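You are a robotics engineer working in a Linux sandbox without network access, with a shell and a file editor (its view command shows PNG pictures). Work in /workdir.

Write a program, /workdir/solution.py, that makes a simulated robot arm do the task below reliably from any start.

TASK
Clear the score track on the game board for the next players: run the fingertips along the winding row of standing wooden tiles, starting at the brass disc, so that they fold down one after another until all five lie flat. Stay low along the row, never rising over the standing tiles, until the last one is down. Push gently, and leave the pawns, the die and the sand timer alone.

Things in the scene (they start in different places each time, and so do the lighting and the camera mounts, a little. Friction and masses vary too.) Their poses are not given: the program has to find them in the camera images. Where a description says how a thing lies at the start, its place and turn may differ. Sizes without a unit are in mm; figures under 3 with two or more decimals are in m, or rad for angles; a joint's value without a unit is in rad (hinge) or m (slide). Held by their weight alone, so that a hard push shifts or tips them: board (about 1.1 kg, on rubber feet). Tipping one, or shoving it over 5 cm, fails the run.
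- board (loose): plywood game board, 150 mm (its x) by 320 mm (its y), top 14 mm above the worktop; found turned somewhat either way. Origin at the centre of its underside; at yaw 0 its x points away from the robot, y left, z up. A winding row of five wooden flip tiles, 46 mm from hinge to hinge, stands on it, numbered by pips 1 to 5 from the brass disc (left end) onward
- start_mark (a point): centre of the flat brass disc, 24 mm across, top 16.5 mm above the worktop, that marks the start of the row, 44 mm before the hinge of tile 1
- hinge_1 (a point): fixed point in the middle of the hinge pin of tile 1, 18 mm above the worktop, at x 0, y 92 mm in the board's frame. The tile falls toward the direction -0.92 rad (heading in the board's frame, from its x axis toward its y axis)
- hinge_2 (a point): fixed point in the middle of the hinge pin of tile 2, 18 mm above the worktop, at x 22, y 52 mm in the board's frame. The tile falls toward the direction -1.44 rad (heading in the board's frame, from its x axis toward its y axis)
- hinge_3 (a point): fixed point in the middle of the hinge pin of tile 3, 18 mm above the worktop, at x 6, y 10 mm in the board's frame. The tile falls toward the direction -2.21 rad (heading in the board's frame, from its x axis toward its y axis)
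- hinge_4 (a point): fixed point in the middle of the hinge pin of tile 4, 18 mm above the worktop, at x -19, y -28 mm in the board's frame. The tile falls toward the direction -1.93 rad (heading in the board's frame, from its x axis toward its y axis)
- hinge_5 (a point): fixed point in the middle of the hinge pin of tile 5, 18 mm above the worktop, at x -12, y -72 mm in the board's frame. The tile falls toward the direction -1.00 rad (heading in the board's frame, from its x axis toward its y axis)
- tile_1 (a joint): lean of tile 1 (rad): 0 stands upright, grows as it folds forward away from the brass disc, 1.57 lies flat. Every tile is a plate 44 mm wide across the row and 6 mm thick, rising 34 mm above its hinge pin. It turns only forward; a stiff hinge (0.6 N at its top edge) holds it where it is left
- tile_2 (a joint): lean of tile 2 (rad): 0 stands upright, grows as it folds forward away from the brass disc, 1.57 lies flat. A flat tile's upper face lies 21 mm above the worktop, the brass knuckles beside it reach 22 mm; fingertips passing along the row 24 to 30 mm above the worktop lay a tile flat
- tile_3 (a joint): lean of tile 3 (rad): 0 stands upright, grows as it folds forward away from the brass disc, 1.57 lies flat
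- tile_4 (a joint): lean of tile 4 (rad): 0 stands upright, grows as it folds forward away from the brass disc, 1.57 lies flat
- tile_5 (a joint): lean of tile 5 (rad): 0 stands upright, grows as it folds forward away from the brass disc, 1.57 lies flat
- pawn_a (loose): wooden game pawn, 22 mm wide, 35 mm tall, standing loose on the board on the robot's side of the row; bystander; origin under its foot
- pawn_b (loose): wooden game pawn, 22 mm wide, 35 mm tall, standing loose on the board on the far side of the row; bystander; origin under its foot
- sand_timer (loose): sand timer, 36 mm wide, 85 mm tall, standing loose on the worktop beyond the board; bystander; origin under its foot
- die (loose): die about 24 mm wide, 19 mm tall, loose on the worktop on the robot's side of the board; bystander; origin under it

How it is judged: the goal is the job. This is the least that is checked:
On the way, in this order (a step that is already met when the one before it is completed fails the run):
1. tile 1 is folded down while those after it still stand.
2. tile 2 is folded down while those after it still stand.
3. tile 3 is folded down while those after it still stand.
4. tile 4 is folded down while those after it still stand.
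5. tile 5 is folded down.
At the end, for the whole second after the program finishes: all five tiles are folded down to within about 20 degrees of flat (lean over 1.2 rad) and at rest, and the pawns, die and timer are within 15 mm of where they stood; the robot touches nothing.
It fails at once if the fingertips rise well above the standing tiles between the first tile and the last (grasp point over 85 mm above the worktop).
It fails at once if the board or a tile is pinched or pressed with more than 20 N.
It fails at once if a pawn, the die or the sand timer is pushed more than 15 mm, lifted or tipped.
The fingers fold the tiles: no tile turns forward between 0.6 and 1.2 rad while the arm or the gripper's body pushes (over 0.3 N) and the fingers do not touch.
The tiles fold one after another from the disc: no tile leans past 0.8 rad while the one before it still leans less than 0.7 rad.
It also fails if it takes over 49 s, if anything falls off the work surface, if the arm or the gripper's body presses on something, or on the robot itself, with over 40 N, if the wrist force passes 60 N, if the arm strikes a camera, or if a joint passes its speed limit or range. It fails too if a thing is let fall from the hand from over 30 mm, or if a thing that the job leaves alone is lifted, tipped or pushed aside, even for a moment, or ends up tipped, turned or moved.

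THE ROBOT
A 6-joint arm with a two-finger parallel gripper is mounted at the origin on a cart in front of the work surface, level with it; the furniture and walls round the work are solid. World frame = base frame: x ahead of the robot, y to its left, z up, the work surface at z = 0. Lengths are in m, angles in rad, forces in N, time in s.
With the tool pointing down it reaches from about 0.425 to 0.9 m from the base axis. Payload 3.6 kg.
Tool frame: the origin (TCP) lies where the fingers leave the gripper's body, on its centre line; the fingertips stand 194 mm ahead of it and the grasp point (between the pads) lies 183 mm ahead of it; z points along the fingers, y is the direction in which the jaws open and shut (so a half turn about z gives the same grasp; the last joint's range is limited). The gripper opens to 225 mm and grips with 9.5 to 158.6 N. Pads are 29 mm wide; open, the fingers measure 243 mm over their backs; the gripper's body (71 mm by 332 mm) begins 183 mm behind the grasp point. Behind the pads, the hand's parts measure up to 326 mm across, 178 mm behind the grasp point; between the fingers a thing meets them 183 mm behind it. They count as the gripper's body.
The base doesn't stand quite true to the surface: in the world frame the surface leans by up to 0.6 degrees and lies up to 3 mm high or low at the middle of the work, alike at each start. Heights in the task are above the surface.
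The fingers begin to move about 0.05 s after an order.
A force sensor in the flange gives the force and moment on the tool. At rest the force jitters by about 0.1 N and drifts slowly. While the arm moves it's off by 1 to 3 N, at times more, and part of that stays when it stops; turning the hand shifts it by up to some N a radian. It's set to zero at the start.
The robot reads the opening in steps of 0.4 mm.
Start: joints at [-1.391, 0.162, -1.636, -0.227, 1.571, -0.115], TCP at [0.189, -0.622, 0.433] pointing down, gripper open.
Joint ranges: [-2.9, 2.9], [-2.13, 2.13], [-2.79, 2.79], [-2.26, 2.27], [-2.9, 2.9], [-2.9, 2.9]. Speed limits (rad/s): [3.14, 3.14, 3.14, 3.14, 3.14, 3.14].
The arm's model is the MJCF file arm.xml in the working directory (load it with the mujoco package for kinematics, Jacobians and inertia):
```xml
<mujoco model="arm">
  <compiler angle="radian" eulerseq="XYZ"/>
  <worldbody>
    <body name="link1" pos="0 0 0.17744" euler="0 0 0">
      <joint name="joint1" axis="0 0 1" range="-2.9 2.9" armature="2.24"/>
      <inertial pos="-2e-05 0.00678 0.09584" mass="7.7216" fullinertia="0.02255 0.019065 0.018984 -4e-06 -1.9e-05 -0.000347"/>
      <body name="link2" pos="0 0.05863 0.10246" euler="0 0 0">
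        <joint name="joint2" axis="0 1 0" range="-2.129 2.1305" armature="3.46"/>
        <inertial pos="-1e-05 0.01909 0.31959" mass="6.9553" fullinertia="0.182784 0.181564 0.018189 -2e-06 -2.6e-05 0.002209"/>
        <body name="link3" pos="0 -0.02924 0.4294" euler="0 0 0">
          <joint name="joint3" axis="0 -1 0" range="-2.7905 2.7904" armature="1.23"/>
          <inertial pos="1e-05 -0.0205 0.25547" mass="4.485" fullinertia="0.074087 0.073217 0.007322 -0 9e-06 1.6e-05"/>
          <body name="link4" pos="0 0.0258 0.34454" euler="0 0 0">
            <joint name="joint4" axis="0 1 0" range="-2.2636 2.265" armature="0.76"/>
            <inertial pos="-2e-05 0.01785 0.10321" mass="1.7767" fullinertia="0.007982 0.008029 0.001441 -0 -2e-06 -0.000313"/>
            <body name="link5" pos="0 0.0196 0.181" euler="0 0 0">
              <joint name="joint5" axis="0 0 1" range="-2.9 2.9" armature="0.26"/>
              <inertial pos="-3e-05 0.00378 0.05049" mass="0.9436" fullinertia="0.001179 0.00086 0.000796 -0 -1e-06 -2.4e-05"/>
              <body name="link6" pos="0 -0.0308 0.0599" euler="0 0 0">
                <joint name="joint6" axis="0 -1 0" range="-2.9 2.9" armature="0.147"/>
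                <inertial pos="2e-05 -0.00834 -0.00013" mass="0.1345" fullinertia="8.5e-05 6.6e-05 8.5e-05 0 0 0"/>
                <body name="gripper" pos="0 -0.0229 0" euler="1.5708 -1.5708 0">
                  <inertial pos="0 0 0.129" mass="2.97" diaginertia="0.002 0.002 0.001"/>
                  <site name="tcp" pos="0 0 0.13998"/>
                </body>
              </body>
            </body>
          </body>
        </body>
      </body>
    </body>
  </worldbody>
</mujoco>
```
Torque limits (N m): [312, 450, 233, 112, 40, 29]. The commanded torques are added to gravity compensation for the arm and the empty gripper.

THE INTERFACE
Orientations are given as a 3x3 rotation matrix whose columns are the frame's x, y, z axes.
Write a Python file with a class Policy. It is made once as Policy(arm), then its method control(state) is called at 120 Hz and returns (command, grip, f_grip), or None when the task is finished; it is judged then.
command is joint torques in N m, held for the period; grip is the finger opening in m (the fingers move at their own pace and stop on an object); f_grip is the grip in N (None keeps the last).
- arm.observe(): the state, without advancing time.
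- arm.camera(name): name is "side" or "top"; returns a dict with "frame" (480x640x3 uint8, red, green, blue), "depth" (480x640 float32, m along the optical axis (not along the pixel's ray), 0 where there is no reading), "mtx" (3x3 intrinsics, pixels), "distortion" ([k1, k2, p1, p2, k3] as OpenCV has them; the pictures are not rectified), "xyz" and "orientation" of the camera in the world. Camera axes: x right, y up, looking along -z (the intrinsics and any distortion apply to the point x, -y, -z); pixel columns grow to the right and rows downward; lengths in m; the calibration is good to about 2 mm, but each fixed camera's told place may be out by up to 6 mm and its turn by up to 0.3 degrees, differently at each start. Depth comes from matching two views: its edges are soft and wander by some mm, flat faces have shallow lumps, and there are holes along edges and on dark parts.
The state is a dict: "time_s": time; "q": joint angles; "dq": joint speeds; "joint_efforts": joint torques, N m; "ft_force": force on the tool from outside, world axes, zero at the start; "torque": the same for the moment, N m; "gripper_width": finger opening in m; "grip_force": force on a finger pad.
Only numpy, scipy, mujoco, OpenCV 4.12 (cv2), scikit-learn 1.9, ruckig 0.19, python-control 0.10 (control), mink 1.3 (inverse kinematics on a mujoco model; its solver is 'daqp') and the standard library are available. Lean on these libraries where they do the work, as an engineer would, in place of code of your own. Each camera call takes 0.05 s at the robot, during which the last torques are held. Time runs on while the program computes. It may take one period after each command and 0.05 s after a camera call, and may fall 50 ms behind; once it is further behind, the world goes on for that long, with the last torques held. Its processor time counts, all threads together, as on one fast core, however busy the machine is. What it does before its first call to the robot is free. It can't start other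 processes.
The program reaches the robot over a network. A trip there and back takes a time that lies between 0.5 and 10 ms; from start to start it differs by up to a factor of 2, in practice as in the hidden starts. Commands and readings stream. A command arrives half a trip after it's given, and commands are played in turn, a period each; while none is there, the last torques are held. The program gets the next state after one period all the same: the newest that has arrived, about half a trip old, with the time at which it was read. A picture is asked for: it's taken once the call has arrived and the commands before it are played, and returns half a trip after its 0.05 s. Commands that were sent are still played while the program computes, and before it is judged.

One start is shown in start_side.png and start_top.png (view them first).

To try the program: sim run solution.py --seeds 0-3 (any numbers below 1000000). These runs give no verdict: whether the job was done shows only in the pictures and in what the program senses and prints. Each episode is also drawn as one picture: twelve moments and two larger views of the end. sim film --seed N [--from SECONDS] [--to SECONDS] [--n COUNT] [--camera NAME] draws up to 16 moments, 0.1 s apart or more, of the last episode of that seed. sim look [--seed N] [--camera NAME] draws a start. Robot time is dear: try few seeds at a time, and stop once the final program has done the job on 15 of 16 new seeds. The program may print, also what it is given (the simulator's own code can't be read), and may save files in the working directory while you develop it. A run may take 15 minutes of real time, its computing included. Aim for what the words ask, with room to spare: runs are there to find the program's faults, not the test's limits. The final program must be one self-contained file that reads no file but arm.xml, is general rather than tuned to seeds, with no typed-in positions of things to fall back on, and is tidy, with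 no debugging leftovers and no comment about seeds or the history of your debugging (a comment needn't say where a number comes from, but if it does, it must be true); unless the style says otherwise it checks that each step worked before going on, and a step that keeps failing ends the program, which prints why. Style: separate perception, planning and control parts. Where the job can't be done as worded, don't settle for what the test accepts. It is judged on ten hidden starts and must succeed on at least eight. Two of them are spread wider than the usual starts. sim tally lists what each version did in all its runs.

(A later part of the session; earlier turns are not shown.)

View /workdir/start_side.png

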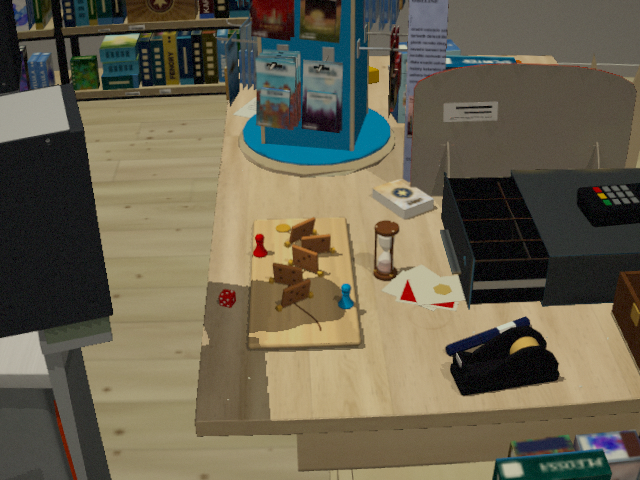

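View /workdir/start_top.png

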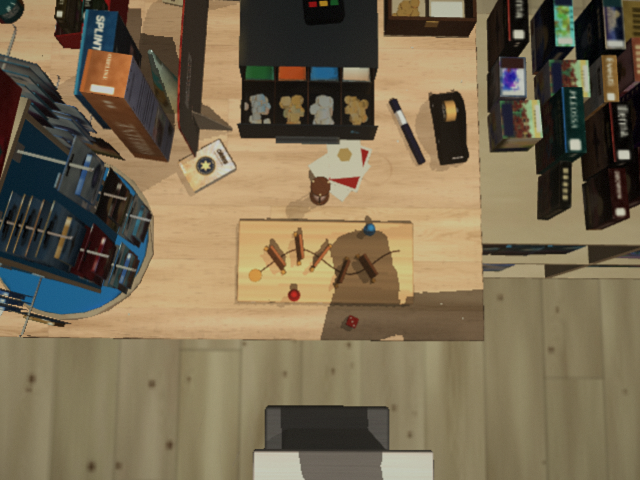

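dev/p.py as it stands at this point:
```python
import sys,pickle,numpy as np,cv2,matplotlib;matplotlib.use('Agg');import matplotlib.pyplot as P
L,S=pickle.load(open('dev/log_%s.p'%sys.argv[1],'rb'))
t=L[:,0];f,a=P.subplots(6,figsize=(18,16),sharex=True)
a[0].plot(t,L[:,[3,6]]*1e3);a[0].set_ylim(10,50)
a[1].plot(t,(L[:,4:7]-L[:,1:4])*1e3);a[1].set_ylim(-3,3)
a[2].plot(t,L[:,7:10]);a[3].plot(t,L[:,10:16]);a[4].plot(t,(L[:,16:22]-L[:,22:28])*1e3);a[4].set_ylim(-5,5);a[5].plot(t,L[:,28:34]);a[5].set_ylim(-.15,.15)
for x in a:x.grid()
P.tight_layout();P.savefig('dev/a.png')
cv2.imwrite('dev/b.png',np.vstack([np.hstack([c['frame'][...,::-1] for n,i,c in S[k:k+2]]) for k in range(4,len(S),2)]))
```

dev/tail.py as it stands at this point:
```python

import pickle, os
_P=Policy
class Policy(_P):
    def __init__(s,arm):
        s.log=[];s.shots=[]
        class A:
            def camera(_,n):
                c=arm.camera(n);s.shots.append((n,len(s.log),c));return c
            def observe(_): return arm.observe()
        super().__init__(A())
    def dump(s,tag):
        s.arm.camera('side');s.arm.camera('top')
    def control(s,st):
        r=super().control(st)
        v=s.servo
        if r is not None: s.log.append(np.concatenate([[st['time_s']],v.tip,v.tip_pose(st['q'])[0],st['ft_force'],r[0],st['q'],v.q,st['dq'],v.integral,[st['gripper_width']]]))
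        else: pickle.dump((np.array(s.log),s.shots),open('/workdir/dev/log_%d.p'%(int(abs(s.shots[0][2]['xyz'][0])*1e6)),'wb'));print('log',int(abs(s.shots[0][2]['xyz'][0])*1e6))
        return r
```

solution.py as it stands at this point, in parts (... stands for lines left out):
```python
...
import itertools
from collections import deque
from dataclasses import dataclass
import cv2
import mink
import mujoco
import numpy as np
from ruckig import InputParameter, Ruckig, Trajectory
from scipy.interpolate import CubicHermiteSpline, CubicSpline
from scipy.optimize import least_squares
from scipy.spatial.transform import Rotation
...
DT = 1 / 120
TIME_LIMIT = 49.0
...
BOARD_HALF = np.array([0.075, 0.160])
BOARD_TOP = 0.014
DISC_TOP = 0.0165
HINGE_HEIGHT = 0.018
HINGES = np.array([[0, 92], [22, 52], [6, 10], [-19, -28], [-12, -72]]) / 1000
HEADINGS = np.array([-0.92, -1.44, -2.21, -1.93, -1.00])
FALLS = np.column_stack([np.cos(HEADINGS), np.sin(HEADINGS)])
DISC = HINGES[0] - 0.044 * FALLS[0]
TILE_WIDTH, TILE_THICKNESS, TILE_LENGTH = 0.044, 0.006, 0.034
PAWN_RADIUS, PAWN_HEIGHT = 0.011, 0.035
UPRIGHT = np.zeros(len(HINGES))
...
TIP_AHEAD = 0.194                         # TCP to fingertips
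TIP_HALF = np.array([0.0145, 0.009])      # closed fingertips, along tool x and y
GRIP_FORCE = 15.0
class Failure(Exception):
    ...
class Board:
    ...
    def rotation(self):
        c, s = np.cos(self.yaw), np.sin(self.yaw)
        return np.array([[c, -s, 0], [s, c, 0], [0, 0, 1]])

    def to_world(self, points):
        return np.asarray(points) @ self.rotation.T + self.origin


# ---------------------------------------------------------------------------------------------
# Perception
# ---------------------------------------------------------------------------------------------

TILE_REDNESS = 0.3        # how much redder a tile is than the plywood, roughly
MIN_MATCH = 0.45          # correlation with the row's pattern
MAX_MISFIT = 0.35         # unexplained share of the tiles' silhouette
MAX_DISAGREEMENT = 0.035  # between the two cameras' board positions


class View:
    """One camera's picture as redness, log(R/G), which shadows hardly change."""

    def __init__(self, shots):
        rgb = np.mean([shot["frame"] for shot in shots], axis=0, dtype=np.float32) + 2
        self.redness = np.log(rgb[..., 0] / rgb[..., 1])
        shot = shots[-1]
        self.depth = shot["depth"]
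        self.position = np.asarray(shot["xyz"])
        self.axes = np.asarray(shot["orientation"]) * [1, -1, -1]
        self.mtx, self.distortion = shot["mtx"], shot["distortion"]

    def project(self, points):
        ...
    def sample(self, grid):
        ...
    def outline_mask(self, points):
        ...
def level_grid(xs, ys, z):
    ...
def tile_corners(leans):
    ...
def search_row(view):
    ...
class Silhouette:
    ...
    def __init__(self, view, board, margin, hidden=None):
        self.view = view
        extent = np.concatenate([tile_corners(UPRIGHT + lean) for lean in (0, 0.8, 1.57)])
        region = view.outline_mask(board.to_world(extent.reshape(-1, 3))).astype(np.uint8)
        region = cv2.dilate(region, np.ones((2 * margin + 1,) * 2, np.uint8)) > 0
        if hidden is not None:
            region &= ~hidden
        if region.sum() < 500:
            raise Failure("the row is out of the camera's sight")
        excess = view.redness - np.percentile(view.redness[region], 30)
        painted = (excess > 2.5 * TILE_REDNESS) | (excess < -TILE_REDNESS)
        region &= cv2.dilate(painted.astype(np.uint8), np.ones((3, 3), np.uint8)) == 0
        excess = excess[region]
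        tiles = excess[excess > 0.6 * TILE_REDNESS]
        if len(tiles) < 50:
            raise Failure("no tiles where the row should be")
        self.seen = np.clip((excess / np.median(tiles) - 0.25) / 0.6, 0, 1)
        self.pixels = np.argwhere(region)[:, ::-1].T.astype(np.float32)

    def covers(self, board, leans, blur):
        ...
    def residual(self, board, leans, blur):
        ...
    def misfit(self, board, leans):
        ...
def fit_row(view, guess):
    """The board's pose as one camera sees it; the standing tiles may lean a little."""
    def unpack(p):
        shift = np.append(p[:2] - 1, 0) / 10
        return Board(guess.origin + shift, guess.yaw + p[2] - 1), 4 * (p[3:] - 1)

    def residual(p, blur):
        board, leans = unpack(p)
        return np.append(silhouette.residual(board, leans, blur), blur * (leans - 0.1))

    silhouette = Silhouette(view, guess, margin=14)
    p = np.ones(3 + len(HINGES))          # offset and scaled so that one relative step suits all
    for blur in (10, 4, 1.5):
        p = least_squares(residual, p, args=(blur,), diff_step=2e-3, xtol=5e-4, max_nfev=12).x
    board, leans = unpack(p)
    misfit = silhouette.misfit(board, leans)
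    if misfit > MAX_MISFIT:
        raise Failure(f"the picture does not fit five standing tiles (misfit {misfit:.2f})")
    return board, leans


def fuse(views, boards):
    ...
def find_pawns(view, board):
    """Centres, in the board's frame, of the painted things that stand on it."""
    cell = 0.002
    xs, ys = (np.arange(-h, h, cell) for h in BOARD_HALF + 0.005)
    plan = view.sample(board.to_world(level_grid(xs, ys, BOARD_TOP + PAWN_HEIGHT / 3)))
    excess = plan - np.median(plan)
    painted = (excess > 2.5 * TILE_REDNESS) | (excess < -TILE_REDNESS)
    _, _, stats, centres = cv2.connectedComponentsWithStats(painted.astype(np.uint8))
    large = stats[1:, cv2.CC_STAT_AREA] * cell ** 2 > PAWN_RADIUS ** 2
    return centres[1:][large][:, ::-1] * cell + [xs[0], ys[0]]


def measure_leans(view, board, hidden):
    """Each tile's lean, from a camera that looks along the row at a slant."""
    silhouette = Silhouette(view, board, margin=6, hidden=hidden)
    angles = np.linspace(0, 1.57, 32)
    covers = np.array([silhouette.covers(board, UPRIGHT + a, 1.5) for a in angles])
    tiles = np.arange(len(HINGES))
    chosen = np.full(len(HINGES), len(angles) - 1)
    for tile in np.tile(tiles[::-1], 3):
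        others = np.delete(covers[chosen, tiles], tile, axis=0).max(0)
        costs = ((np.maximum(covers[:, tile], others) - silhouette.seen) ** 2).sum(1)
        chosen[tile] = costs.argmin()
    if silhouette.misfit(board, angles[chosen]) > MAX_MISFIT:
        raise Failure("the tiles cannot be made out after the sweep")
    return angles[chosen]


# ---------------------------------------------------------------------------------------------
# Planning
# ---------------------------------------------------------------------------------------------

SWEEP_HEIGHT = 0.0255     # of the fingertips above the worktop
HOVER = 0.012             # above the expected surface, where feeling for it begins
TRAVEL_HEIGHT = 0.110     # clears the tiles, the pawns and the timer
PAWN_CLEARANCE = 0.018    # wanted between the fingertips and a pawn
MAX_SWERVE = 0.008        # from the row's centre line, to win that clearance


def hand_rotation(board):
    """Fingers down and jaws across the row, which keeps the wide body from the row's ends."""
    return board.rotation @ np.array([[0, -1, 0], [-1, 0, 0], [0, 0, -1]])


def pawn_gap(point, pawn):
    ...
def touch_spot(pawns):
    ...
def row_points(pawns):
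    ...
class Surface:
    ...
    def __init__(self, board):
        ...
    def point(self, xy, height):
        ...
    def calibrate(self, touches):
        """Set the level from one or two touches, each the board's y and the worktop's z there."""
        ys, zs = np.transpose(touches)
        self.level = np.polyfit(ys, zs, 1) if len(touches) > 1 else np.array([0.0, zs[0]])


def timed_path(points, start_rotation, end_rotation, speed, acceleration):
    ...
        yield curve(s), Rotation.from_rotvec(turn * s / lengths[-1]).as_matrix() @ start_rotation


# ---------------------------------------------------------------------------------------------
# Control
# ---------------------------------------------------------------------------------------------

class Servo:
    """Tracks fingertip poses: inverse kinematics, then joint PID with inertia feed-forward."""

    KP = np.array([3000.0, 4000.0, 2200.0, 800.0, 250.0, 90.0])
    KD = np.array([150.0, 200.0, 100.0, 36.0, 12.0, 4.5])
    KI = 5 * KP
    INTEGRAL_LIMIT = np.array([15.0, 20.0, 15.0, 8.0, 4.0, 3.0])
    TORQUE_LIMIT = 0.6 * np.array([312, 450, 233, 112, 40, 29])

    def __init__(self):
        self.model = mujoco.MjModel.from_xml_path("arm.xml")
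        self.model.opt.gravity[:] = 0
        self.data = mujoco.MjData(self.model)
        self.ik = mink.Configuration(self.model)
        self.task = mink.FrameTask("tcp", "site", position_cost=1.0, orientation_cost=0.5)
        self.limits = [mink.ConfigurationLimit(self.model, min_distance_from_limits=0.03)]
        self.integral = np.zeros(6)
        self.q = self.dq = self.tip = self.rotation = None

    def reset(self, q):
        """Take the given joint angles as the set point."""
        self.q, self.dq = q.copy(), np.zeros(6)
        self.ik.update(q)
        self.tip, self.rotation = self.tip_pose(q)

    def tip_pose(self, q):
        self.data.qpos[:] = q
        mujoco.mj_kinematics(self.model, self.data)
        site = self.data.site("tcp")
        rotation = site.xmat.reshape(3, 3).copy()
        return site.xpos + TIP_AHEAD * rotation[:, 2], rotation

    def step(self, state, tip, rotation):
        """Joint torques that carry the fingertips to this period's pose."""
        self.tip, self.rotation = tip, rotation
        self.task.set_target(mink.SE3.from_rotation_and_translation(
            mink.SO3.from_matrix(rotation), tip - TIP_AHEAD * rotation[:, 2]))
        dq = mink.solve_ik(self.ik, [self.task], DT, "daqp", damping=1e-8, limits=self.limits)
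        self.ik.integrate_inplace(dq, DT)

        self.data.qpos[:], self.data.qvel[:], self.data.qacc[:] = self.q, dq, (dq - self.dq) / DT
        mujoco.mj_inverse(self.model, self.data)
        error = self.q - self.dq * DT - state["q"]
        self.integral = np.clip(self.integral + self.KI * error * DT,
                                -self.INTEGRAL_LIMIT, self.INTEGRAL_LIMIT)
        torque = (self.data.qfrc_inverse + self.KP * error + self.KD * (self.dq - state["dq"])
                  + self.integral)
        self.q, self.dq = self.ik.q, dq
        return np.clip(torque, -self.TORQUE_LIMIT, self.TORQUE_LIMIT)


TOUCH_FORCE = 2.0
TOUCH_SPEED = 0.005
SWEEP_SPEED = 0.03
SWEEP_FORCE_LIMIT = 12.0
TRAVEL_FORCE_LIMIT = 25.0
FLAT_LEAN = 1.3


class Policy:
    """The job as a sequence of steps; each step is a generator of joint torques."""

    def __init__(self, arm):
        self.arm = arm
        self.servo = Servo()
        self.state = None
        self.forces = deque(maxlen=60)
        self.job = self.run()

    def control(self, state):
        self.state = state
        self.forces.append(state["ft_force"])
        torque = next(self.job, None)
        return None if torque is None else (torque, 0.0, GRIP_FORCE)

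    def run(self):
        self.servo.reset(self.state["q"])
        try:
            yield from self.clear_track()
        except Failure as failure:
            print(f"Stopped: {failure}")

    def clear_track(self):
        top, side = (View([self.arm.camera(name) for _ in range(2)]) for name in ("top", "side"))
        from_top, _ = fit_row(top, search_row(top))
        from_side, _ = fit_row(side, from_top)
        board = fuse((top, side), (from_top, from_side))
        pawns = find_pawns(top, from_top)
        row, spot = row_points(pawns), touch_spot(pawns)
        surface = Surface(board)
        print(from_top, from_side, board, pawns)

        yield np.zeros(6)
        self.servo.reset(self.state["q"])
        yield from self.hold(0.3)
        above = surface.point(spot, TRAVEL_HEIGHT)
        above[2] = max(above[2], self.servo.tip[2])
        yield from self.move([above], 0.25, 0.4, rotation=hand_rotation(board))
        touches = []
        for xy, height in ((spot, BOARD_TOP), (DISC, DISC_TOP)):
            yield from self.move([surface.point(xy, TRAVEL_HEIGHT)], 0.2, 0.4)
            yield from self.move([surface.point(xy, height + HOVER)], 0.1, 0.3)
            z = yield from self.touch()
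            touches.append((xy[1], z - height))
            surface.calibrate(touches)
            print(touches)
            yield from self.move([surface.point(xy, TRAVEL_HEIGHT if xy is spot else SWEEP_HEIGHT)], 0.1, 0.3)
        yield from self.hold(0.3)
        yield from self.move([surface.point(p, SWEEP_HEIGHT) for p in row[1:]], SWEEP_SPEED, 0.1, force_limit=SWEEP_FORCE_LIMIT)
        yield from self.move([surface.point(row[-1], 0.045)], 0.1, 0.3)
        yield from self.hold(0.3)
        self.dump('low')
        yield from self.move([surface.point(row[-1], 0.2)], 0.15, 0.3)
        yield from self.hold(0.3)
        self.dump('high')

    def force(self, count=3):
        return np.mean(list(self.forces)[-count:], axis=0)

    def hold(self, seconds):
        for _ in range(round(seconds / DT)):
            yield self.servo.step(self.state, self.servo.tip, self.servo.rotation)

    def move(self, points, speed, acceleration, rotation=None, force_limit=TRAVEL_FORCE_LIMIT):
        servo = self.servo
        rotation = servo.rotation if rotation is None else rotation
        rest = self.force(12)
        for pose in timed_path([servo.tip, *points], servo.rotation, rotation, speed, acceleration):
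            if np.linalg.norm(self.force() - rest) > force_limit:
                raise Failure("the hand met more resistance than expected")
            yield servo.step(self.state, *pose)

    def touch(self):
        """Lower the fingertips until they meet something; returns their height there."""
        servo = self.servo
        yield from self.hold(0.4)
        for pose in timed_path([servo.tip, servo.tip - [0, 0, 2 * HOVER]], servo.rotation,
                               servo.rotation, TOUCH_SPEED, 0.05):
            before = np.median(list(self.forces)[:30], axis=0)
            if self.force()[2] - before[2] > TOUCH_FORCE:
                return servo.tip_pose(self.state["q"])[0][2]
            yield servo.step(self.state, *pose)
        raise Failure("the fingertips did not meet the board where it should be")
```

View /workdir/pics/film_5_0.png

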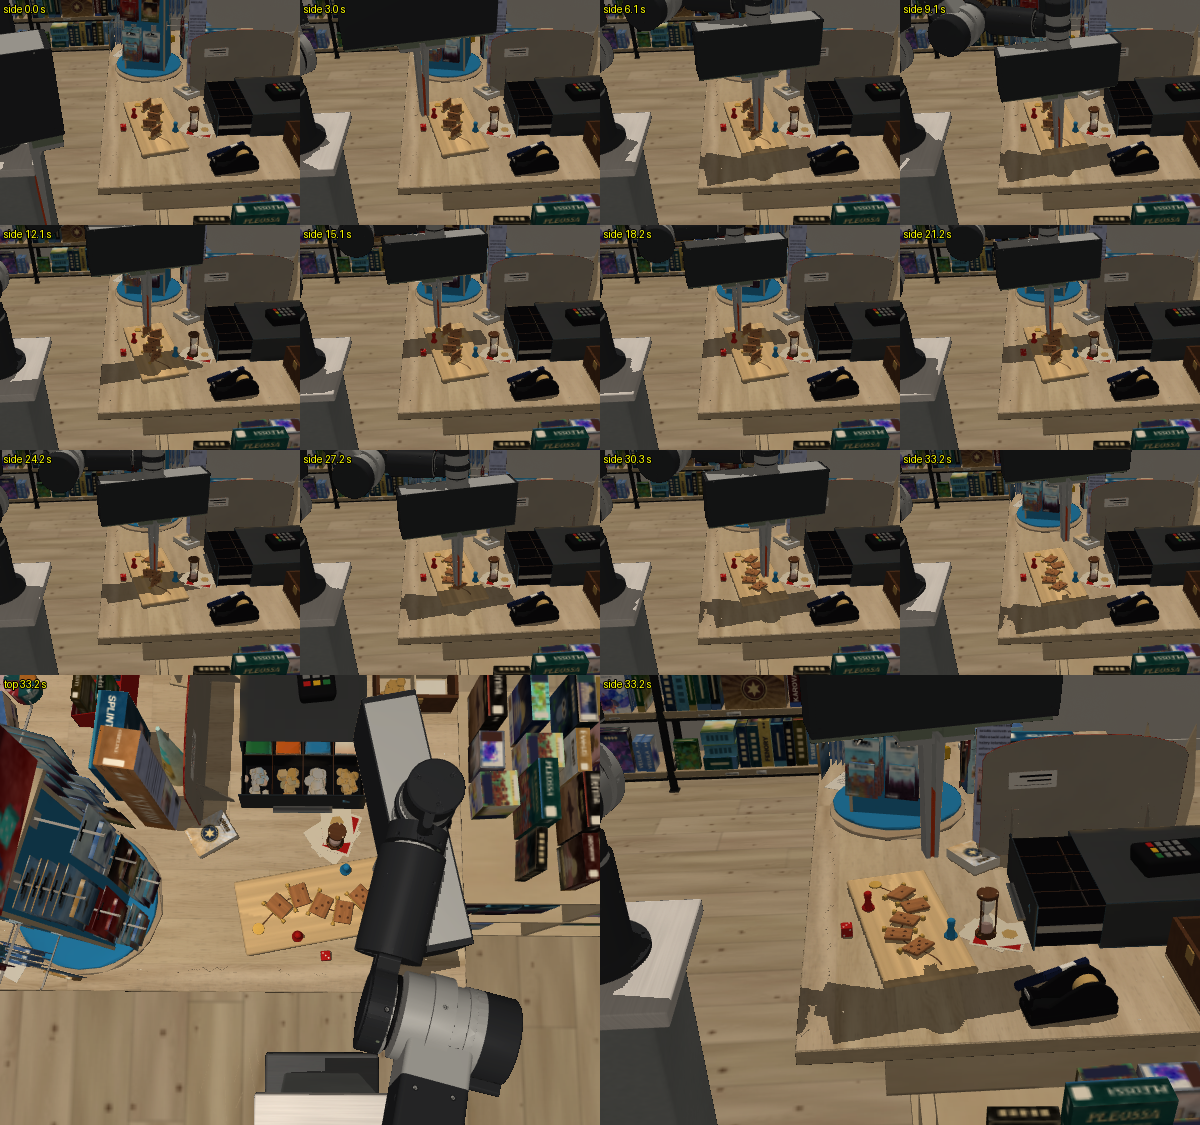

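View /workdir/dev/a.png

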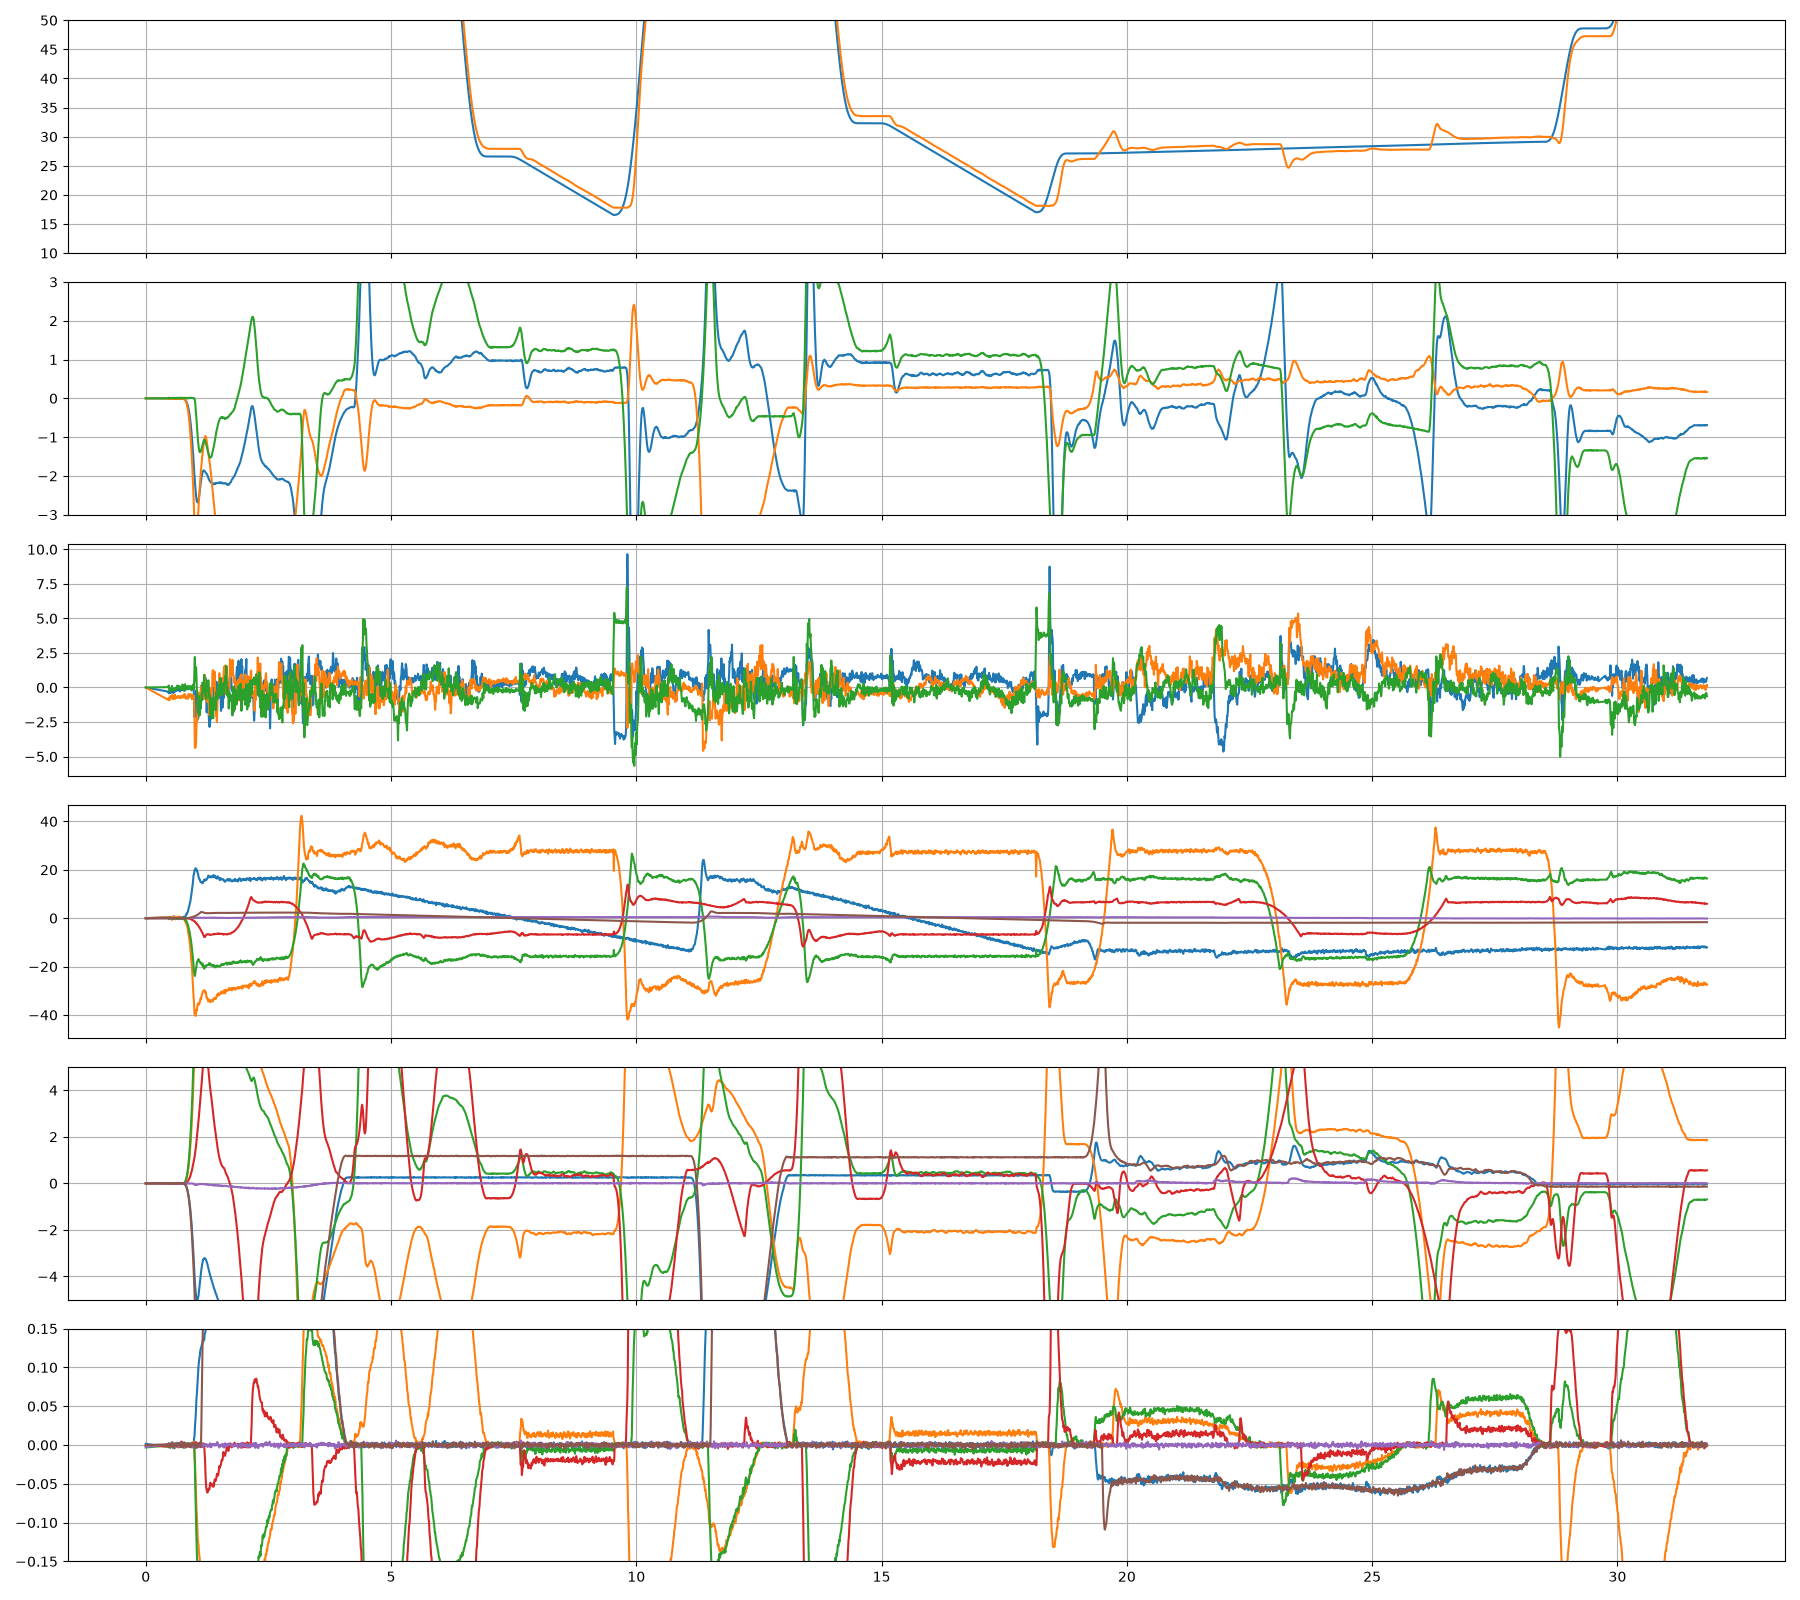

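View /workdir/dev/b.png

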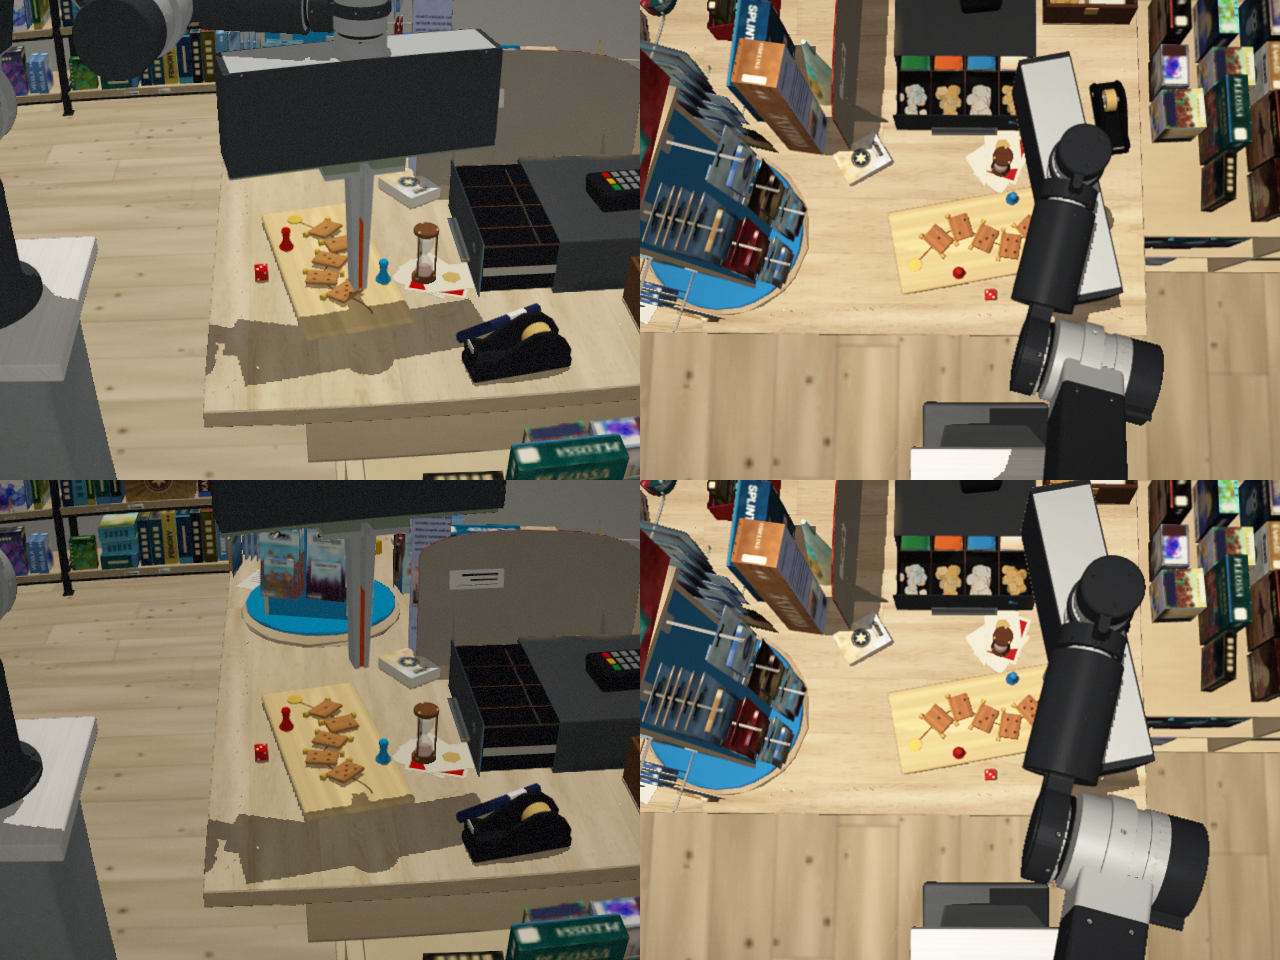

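```bash
cd /workdir; cat > dev/f.py <<'E'
import sys,pickle,numpy as np,cv2,matplotlib;matplotlib.use('Agg');import matplotlib.pyplot as P
sys.path.insert(0,'.')
from solution import *
from scipy.signal import savgol_filter as sg
L,S=pickle.load(open('dev/log_%s.p'%sys.argv[1],'rb'));L=L[5:]
s=Servo();dq=sg(L[:,28:34],9,2,axis=0);dd=sg(L[:,28:34],9,2,deriv=1,delta=DT,axis=0);tau=sg(L[:,10:16],9,2,axis=0)
R=[]
for i in range(2,len(L)):
    s.data.qpos[:]=L[i,16:22];s.data.qvel[:]=dq[i];s.data.qacc[:]=dd[i];mujoco.mj_inverse(s.model,s.data);R.append(tau[i-2]-s.data.qfrc_inverse)
R=np.array(R);dq=dq[2:]
f,a=P.subplots(2,3,figsize=(18,10))
for j,x in enumerate(a.flat):
    x.plot(dq[:,j],R[:,j],'.',ms=2);x.grid();m=abs(dq[:,j])>.01
    if m.sum()>5:print(j,np.linalg.lstsq(np.c_[np.sign(dq[m,j]),dq[m,j],np.ones(m.sum())],R[m,j],rcond=None)[0])
P.tight_layout();P.savefig('dev/a.png')
sh=[c for n,i,c in S];top,side=View(sh[:2]),View(sh[2:4]);a,_=fit_row(top,search_row(top));b,_=fit_row(side,a)
print(measure_leans(View([sh[6]]),b,None))
E
python3 dev/f.py 318489
```

View /workdir/dev/a.png

```text
0 [13.32559369  6.44976234 -0.20209348]
1 [27.29097416  9.4154395   0.05099776]
2 [16.0829066   9.17862497 -0.07550103]
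3 [6.62798134e+00 3.43336361e+00 4.88642146e-03]
5 [1.85292299 0.81663181 0.00476378]
[1.41806452 1.51935484 1.41806452 1.41806452 1.41806452]
```

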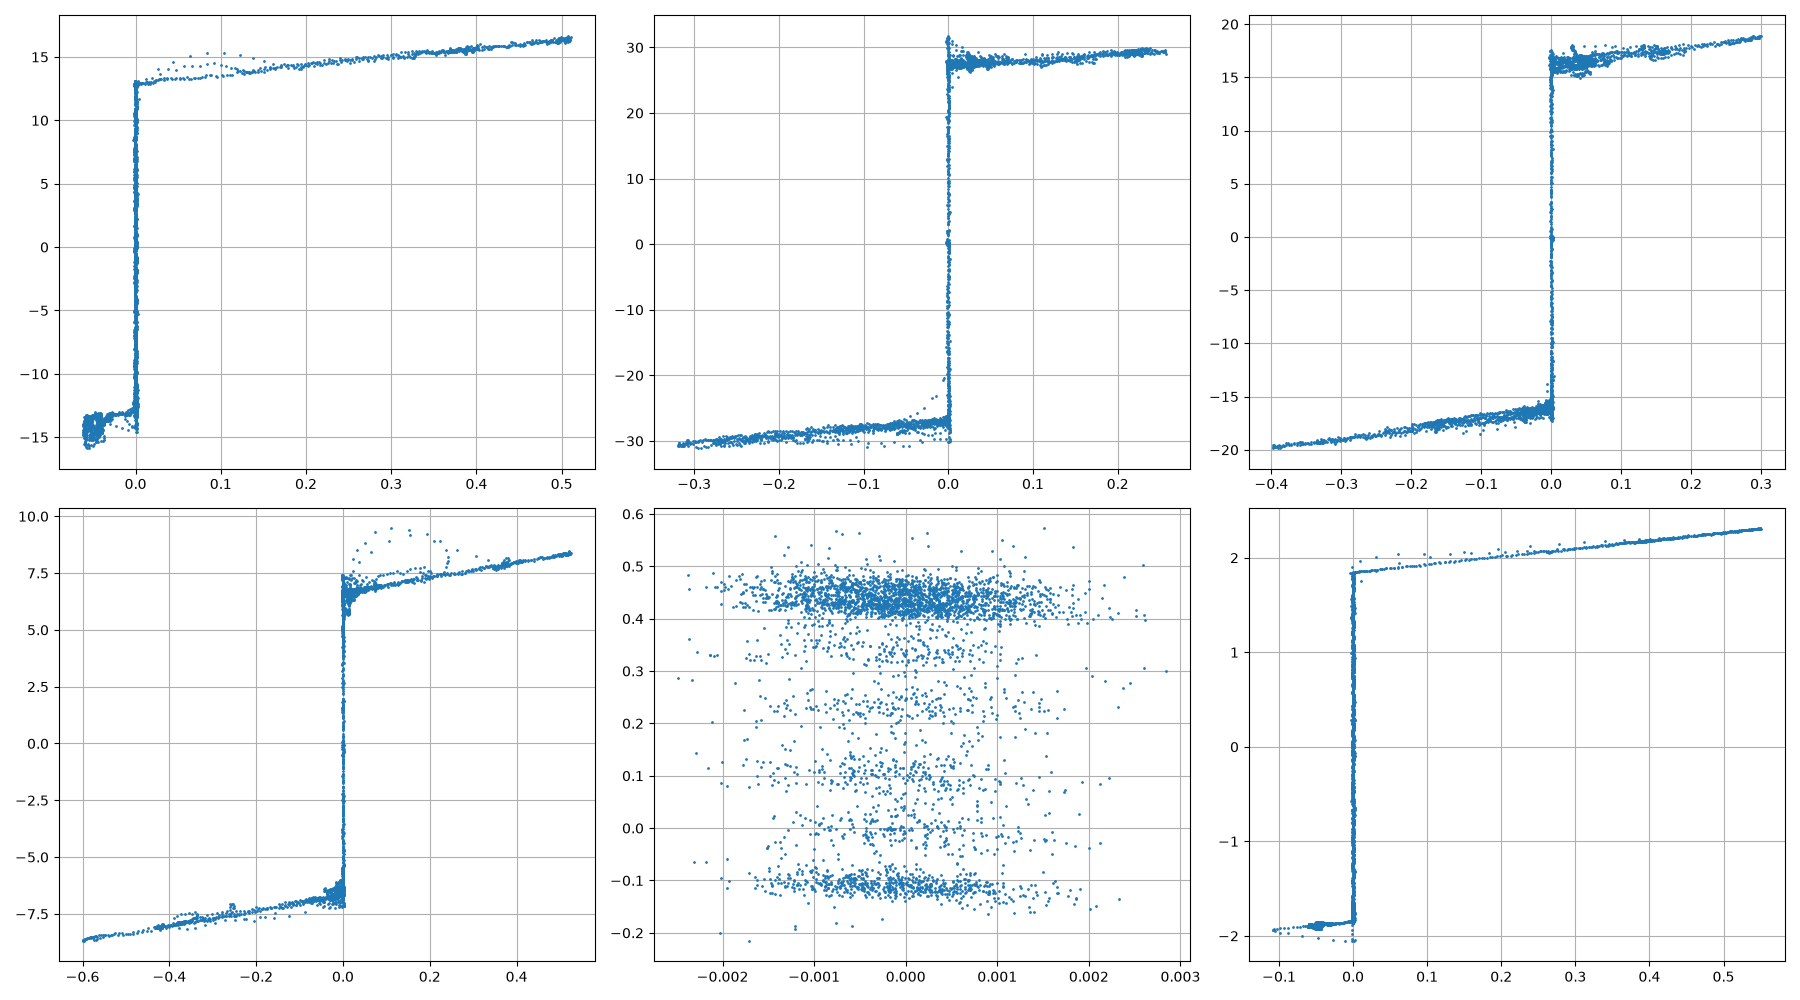

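```bash
cd /workdir; python3 - <<'E'
s=open('solution.py').read()
def rep(a,b):
    global s
    assert s.count(a)==1,a
    s=s.replace(a,b)
rep('''        self.depth = shot["depth"]\n''','')
rep('''    board, leans = unpack(p)
    misfit''','''    board, leans = unpack(p)
    misfit''')
rep('''(misfit {misfit:.2f})")
    return board, leans''','''(misfit {misfit:.2f})")
    return board''')
rep('''class View:''','''def is_painted(excess):
    """Whether a redness, relative to the plywood's, belongs to no kind of wood or brass."""
    return (excess > 2.5 * TILE_REDNESS) | (excess < -TILE_REDNESS)


class View:''')
rep('''        painted = (excess > 2.5 * TILE_REDNESS) | (excess < -TILE_REDNESS)
        region &= cv2.dilate(painted.astype''','''        region &= cv2.dilate(is_painted(excess).astype''')
rep('''    excess = plan - np.median(plan)
    painted = (excess > 2.5 * TILE_REDNESS) | (excess < -TILE_REDNESS)
''','''    painted = is_painted(plan - np.median(plan))
''')
a=s.index('def measure_leans');b=s.index('# ---------------------------------------------------------------------------------------------\n# Planning')
s=s[:a]+'''def finger_corners(tip, rotation):
    """World corners of a generous hull round the closed fingers."""
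    signs = np.array(list(itertools.product((-1, 1), repeat=2)))
    ends = [np.column_stack([signs * (TIP_HALF + spread), np.full(4, z)])
            for spread, z in ((0.005, 0.005), (0.011, -TIP_AHEAD))]
    return np.vstack(ends) @ rotation.T + tip


def measure_leans(view, board, fingers):
    """Each tile's lean, seen at a slant along the row; one wholly hidden reads as flat."""
    silhouette = Silhouette(view, board, margin=6, hidden=view.outline_mask(fingers))
    angles = np.linspace(1.57, 0, 40)
    covers = np.array([silhouette.covers(board, UPRIGHT + a, 1.5) for a in angles])
    tiles = np.arange(len(HINGES))
    chosen = np.zeros(len(HINGES), int)
    for tile in np.tile(tiles[::-1], 3):
        others = np.delete(covers[chosen, tiles], tile, axis=0).max(0)
        costs = ((np.maximum(covers[:, tile], others) - silhouette.seen) ** 2).sum(1)
        chosen[tile] = np.argmin(costs + 10 * (angles[0] - angles))
    if silhouette.misfit(board, angles[chosen]) > MAX_MISFIT:
        raise Failure("the tiles cannot be made out after the sweep")
    return angles[chosen]


class Scene:
    """What the cameras tell about the board, the pawns and the tiles."""

    def __init__(self, arm):
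        self.arm = arm
        top, side = self.view("top"), self.view("side")
        from_top = fit_row(top, search_row(top))
        self.from_side = fit_row(side, from_top)
        self.board = fuse((top, side), (from_top, self.from_side))
        self.pawns = find_pawns(top, from_top)

    def view(self, name):
        return View([self.arm.camera(name) for _ in range(2)])

    def leans(self, tip, rotation):
        """The tiles' present leans, with the fingertips at the given pose."""
        camera_offset = self.from_side.origin - self.board.origin
        return measure_leans(self.view("side"), self.from_side,
                             finger_corners(tip + camera_offset, rotation))


'''+s[b:]
rep('''SWEEP_HEIGHT = 0.0255     # of the fingertips above the worktop
HOVER = 0.012             # above the expected surface, where feeling for it begins
''','''SWEEP_HEIGHT = 0.0255     # of the fingertips above the worktop
LOOK_HEIGHT = 0.045       # clear of folded tiles, yet below the top of a standing one
''')
rep('''PAWN_CLEARANCE = 0.018''','''END_HEIGHT = 0.170        # leaves the side camera a free view of the row
PAWN_CLEARANCE = 0.018''')
rep('''else np.array([0.0, zs[0]])
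''','''else np.array([0.0, zs[0]])
        if abs(self.level[0]) > MAX_SLOPE:
            raise Failure("the two touches do not fit a level board")
''')
rep('''to win that clearance
''','''to win that clearance
MAX_SLOPE = 0.025         # of the board along the row, as felt
''')
s=s[:s.index('class Servo:')]+'''class Servo:
    """Tracks fingertip poses by computed torque, learning the joints' friction as it moves."""

    KP, KD = 550.0, 36.0                                      # per unit of inertia
    DRY_FRICTION = np.array([13.3, 27.3, 16.1, 6.6, 1.8, 1.85])
    VISCOUS_FRICTION = np.array([6.4, 9.4, 9.2, 3.4, 0.8, 0.8])
    LEARNING_RATE = 2.0                                       # 1/s
    TORQUE_LIMIT = 0.5 * np.array([312, 450, 233, 112, 40, 29])

    def __init__(self):
        self.model = mujoco.MjModel.from_xml_path("arm.xml")
        self.model.opt.gravity[:] = 0                         # the robot compensates gravity
        self.data = mujoco.MjData(self.model)
        self.ik = mink.Configuration(self.model)
        self.task = mink.FrameTask("tcp", "site", position_cost=1.0, orientation_cost=0.5)
        self.limits = [mink.ConfigurationLimit(self.model, min_distance_from_limits=0.03)]
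        self.friction = self.DRY_FRICTION.copy()
        self.q = self.dq = self.tip = self.rotation = None

    def reset(self, q):
        """Take the given joint angles as the set point."""
        self.q, self.dq = q.copy(), np.zeros(6)
        self.ik.update(q)
        self.tip, self.rotation = self.tip_pose(q)

    def tip_pose(self, q):
        self.data.qpos[:] = q
        mujoco.mj_kinematics(self.model, self.data)
        site = self.data.site("tcp")
        rotation = site.xmat.reshape(3, 3).copy()
        return site.xpos + TIP_AHEAD * rotation[:, 2], rotation

    def step(self, state, tip, rotation):
        """Joint torques that carry the fingertips to this period's pose."""
        self.tip, self.rotation = tip, rotation
        self.task.set_target(mink.SE3.from_rotation_and_translation(
            mink.SO3.from_matrix(rotation), tip - TIP_AHEAD * rotation[:, 2]))
        dq = mink.solve_ik(self.ik, [self.task], DT, "daqp", damping=1e-8, limits=self.limits)
        self.ik.integrate_inplace(dq, DT)

        # The state is about a period old, so it is compared with the set point of that time.
        error = self.q - self.dq * DT - state["q"]
        self.data.qpos[:], self.data.qvel[:] = self.q, dq
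        self.data.qacc[:] = ((dq - self.dq) / DT + self.KP * error
                             + self.KD * (self.dq - state["dq"]))
        mujoco.mj_inverse(self.model, self.data)
        lacking = np.zeros(6)
        mujoco.mj_mulM(self.model, self.data, lacking, self.KP * error)
        direction = np.tanh(dq / 0.001)
        self.friction = np.clip(self.friction + self.LEARNING_RATE * DT * lacking * direction,
                                0.4 * self.DRY_FRICTION, 1.8 * self.DRY_FRICTION)
        self.q, self.dq = self.ik.q, dq
        torque = self.data.qfrc_inverse + self.friction * direction + self.VISCOUS_FRICTION * dq
        return np.clip(torque, -self.TORQUE_LIMIT, self.TORQUE_LIMIT)


class Hand:
    """Guarded moves of the fingertips; each is a generator of joint torques."""

    TOUCH_FORCE, TOUCH_SPEED = 2.5, 0.005
    FORCE_LIMIT = 14.0
    TRACKING_LIMIT = 0.015

    def __init__(self):
        self.servo = Servo()
        self.state = None
        self.forces = deque(maxlen=60)

    def sense(self, state):
        if self.state is None:
            self.servo.reset(state["q"])
        self.state = state
        self.forces.append(state["ft_force"])

    def pose(self):
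        return self.servo.tip_pose(self.state["q"])

    def force(self, count=4):
        return np.mean(list(self.forces)[-count:], axis=0)

    def hold(self, seconds):
        for _ in range(round(seconds / DT)):
            yield self.servo.step(self.state, self.servo.tip, self.servo.rotation)

    def halt(self, seconds):
        """Let the joints' friction stop the arm, then hold it where it came to rest."""
        for _ in range(8):
            yield np.zeros(6)
        self.servo.reset(self.state["q"])
        yield from self.hold(seconds)

    def move(self, points, speed, acceleration, rotation=None):
        servo = self.servo
        rotation = servo.rotation if rotation is None else rotation
        rest = self.force(12)
        for pose in timed_path([servo.tip, *points], servo.rotation, rotation, speed, acceleration):
            if np.linalg.norm(self.force() - rest) > self.FORCE_LIMIT:
                raise Failure("the hand met more resistance than a tile gives")
            if np.linalg.norm(self.pose()[0] - servo.tip) > self.TRACKING_LIMIT:
                raise Failure("the arm could not follow its path")
            yield servo.step(self.state, *pose)

    def touch(self, depth):
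        """Lower the fingertips by up to depth until they rest on something; returns their z."""
        servo = self.servo
        lowest = servo.tip - [0, 0, depth]
        for _ in range(4):
            yield from self.hold(0.25)
            free = self.force(15)[2]
            for pose in timed_path([servo.tip, lowest], servo.rotation, servo.rotation,
                                   self.TOUCH_SPEED, 0.05):
                if self.force(3)[2] - free > self.TOUCH_FORCE:
                    break
                yield servo.step(self.state, *pose)
            else:
                break
            # Motion disturbs the force sensor: only a force that stays at rest is a contact.
            yield from self.halt(0.15)
            if self.force(12)[2] - free > self.TOUCH_FORCE / 2:
                return self.pose()[0][2]
        raise Failure("the fingertips did not feel the board where it should be")


# ---------------------------------------------------------------------------------------------
# The job
# ---------------------------------------------------------------------------------------------

SWEEP_SPEED = 0.035
FLAT_LEAN = 1.28          # a tile measured beyond this counts as down
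PASSABLE_LEAN = 0.95      # beyond this a tile passes under fingertips at LOOK_HEIGHT
SECOND_SWEEP_TIME = 17.0


class Policy:
    """Runs the job step by step, one period's torques per call."""

    def __init__(self, arm):
        self.arm = arm
        self.hand = Hand()
        self.scene = self.surface = None
        self.job = self.run()

    def control(self, state):
        self.hand.sense(state)
        torque = next(self.job, None)
        return None if torque is None else (torque, 0.0, GRIP_FORCE)

    def run(self):
        try:
            yield from self.find_board()
            row = row_points(self.scene.pawns)
            yield from self.approach()
            yield from self.feel_level()
            yield from self.fold_tiles(row)
            yield from self.withdraw(row[-1])
        except Failure as failure:
            print(f"Stopped: {failure}")
            yield from self.back_off()

    def find_board(self):
        for tries_left in (2, 1, 0):
            try:
                self.scene = Scene(self.arm)
                break
            except Failure:
                if not tries_left:
                    raise
        self.surface = Surface(self.scene.board)
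        yield from self.hand.halt(0.1)

    def approach(self):
        """Cross to the board without losing height, while the fingers close."""
        above = self.surface.point(touch_spot(self.scene.pawns), TRAVEL_HEIGHT)
        above[2] = max(above[2], self.hand.pose()[0][2])
        yield from self.hand.move([above], 0.25, 0.5, hand_rotation(self.scene.board))
        for _ in range(20):
            if self.hand.state["gripper_width"] < 0.003:
                return
            yield from self.hand.hold(0.1)
        raise Failure("the fingers did not close")

    def feel_level(self):
        """Touch the board beyond the row and then the brass disc, for its height and slope."""
        hand, surface = self.hand, self.surface
        touches = []
        for xy, height, doubt in ((touch_spot(self.scene.pawns), BOARD_TOP, 0.012),
                                  (DISC, DISC_TOP, 0.008)):
            if touches:
                yield from hand.move([surface.point(xy, TRAVEL_HEIGHT)], 0.25, 0.5)
            yield from hand.move([surface.point(xy, height + doubt)], 0.15, 0.3)
            z = yield from hand.touch(2 * doubt)
            touches.append((xy[1], z - height))
            surface.calibrate(touches)
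            next_height = TRAVEL_HEIGHT if len(touches) == 1 else SWEEP_HEIGHT
            yield from hand.move([surface.point(xy, next_height)], 0.15, 0.3)

    def fold_tiles(self, row):
        """Sweep the row, and once more from the first tile that is not quite down."""
        leans = yield from self.sweep(row, SWEEP_HEIGHT)
        time_left = TIME_LIMIT - self.hand.state["time_s"]
        if PASSABLE_LEAN < leans.min() < FLAT_LEAN and time_left > SECOND_SWEEP_TIME:
            hinge = HINGES[np.argmax(leans < FLAT_LEAN)]
            rest = row[max(np.linalg.norm(row - hinge, axis=1).argmin() - 2, 0):]
            yield from self.hand.move([self.surface.point(p, LOOK_HEIGHT) for p in rest[-2::-1]],
                                      0.08, 0.2)
            leans = yield from self.sweep(rest, SWEEP_HEIGHT - 0.001)
        self.require_flat(leans)

    def sweep(self, row, height):
        """Run the fingertips along board points; returns the leans, seen while still low."""
        hand, point = self.hand, self.surface.point
        yield from hand.move([point(row[0], height)], 0.05, 0.2)
        yield from hand.hold(0.15)
        yield from hand.move([point(p, height) for p in row[1:]], SWEEP_SPEED, 0.1)
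        yield from hand.move([point(row[-1], LOOK_HEIGHT)], 0.05, 0.2)
        return (yield from self.look())

    def look(self):
        yield from self.hand.halt(0.05)
        leans = self.scene.leans(*self.hand.pose())
        yield from self.hand.halt(0.05)
        return leans

    def withdraw(self, xy):
        """Rise clear of the board and confirm the result with the whole row in view."""
        yield from self.hand.move([self.surface.point(xy, END_HEIGHT)], 0.15, 0.3)
        leans = yield from self.look()
        self.require_flat(leans)
        print(f"All five tiles are down; leans {np.round(leans, 2)} rad")

    def back_off(self):
        """After a failure: stop, and take the fingertips off the board without rising far."""
        hand = self.hand
        yield from hand.halt(0.2)
        tip, rotation = hand.pose()
        if tip[2] < LOOK_HEIGHT:
            for pose in timed_path([tip, [*tip[:2], LOOK_HEIGHT]], rotation, rotation, 0.03, 0.1):
                yield hand.servo.step(hand.state, *pose)
            yield from hand.halt(0.1)

    @staticmethod
    def require_flat(leans):
        if leans.min() < FLAT_LEAN:
            raise Failure(f"tile {leans.argmin() + 1} is not down; leans {np.round(leans, 2)} rad")
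'''
open('solution.py','w').write(s)
E
cat > dev/tail.py <<'E'

import pickle, os
_P=Policy
class Policy(_P):
    def __init__(s,arm):
        s.log=[];s.shots=[];s.ph=0
        class A:
            def camera(_,n):
                c=arm.camera(n);s.shots.append((n,len(s.log),c));return c
        super().__init__(A())
    def look(s):
        l=yield from super().look();print('look',l.round(2));return l
    def control(s,st):
        r=super().control(st)
        v=s.hand.servo
        if r is not None: s.log.append(np.concatenate([[st['time_s']],v.tip,v.tip_pose(st['q'])[0],st['ft_force'],r[0],st['q'],v.q,st['dq'],v.friction,[st['gripper_width']],st['joint_efforts']]))
        else:
            k=int(abs(s.shots[0][2]['xyz'][0])*1e6)
            pickle.dump((np.array(s.log),s.shots,s.surface.level,s.scene.board.origin,s.scene.board.yaw),open('/workdir/dev/log_%d.p'%k,'wb'))
            print('log',k,s.scene.board,s.surface.level,v.friction.round(1))
        return r
E
sed -i 's/^L,S=/L,S,*_=/' dev/p.py
cat solution.py dev/tail.py > dev/run.py; sim run dev/run.py --seeds 1-2
```

```text
seed 1: ran (28.44 s, 0.18 s of it while the program computed)
  peaks (forces smoothed over 0.04 s; joint_speed as a share of its limit): {'wrist_N': 34.3, 'joint_speed': 0.18}
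  printed:
    look [1.49 1.45 1.41 1.41 1.37]
    look [1.49 1.45 1.41 1.41 1.41]
    All five tiles are down; leans [1.49 1.45 1.41 1.41 1.41] rad
    log 318278 Board(origin=array([ 0.51474075, -0.06374618, -0.00057019]), yaw=np.float64(0.23684152620819499)) [-0.00862542  0.00344914] [13.1 27.6 16.2  6.7  1.8  1.8]
seed 2: ran (28.86 s, 0.23 s of it while the program computed)
  peaks (forces smoothed over 0.04 s; joint_speed as a share of its limit): {'wrist_N': 18.09, 'joint_speed': 0.19}
  printed:
    look [1.41 1.45 1.45 1.45 1.41]
    look [1.45 1.45 1.41 1.45 1.41]
    All five tiles are down; leans [1.45 1.45 1.41 1.45 1.41] rad
    log 304463 Board(origin=array([ 0.49943078, -0.03253218,  0.00105146]), yaw=np.float64(0.05887058440762416)) [-0.00822994  0.00312268] [13.2 27.2 16.2  6.7  1.8  1.9]
seed 1 drawn, picture: /workdir/pics/film_7_1.png
seed 2 drawn, picture: /workdir/pics/film_7_2.png
2 run
```

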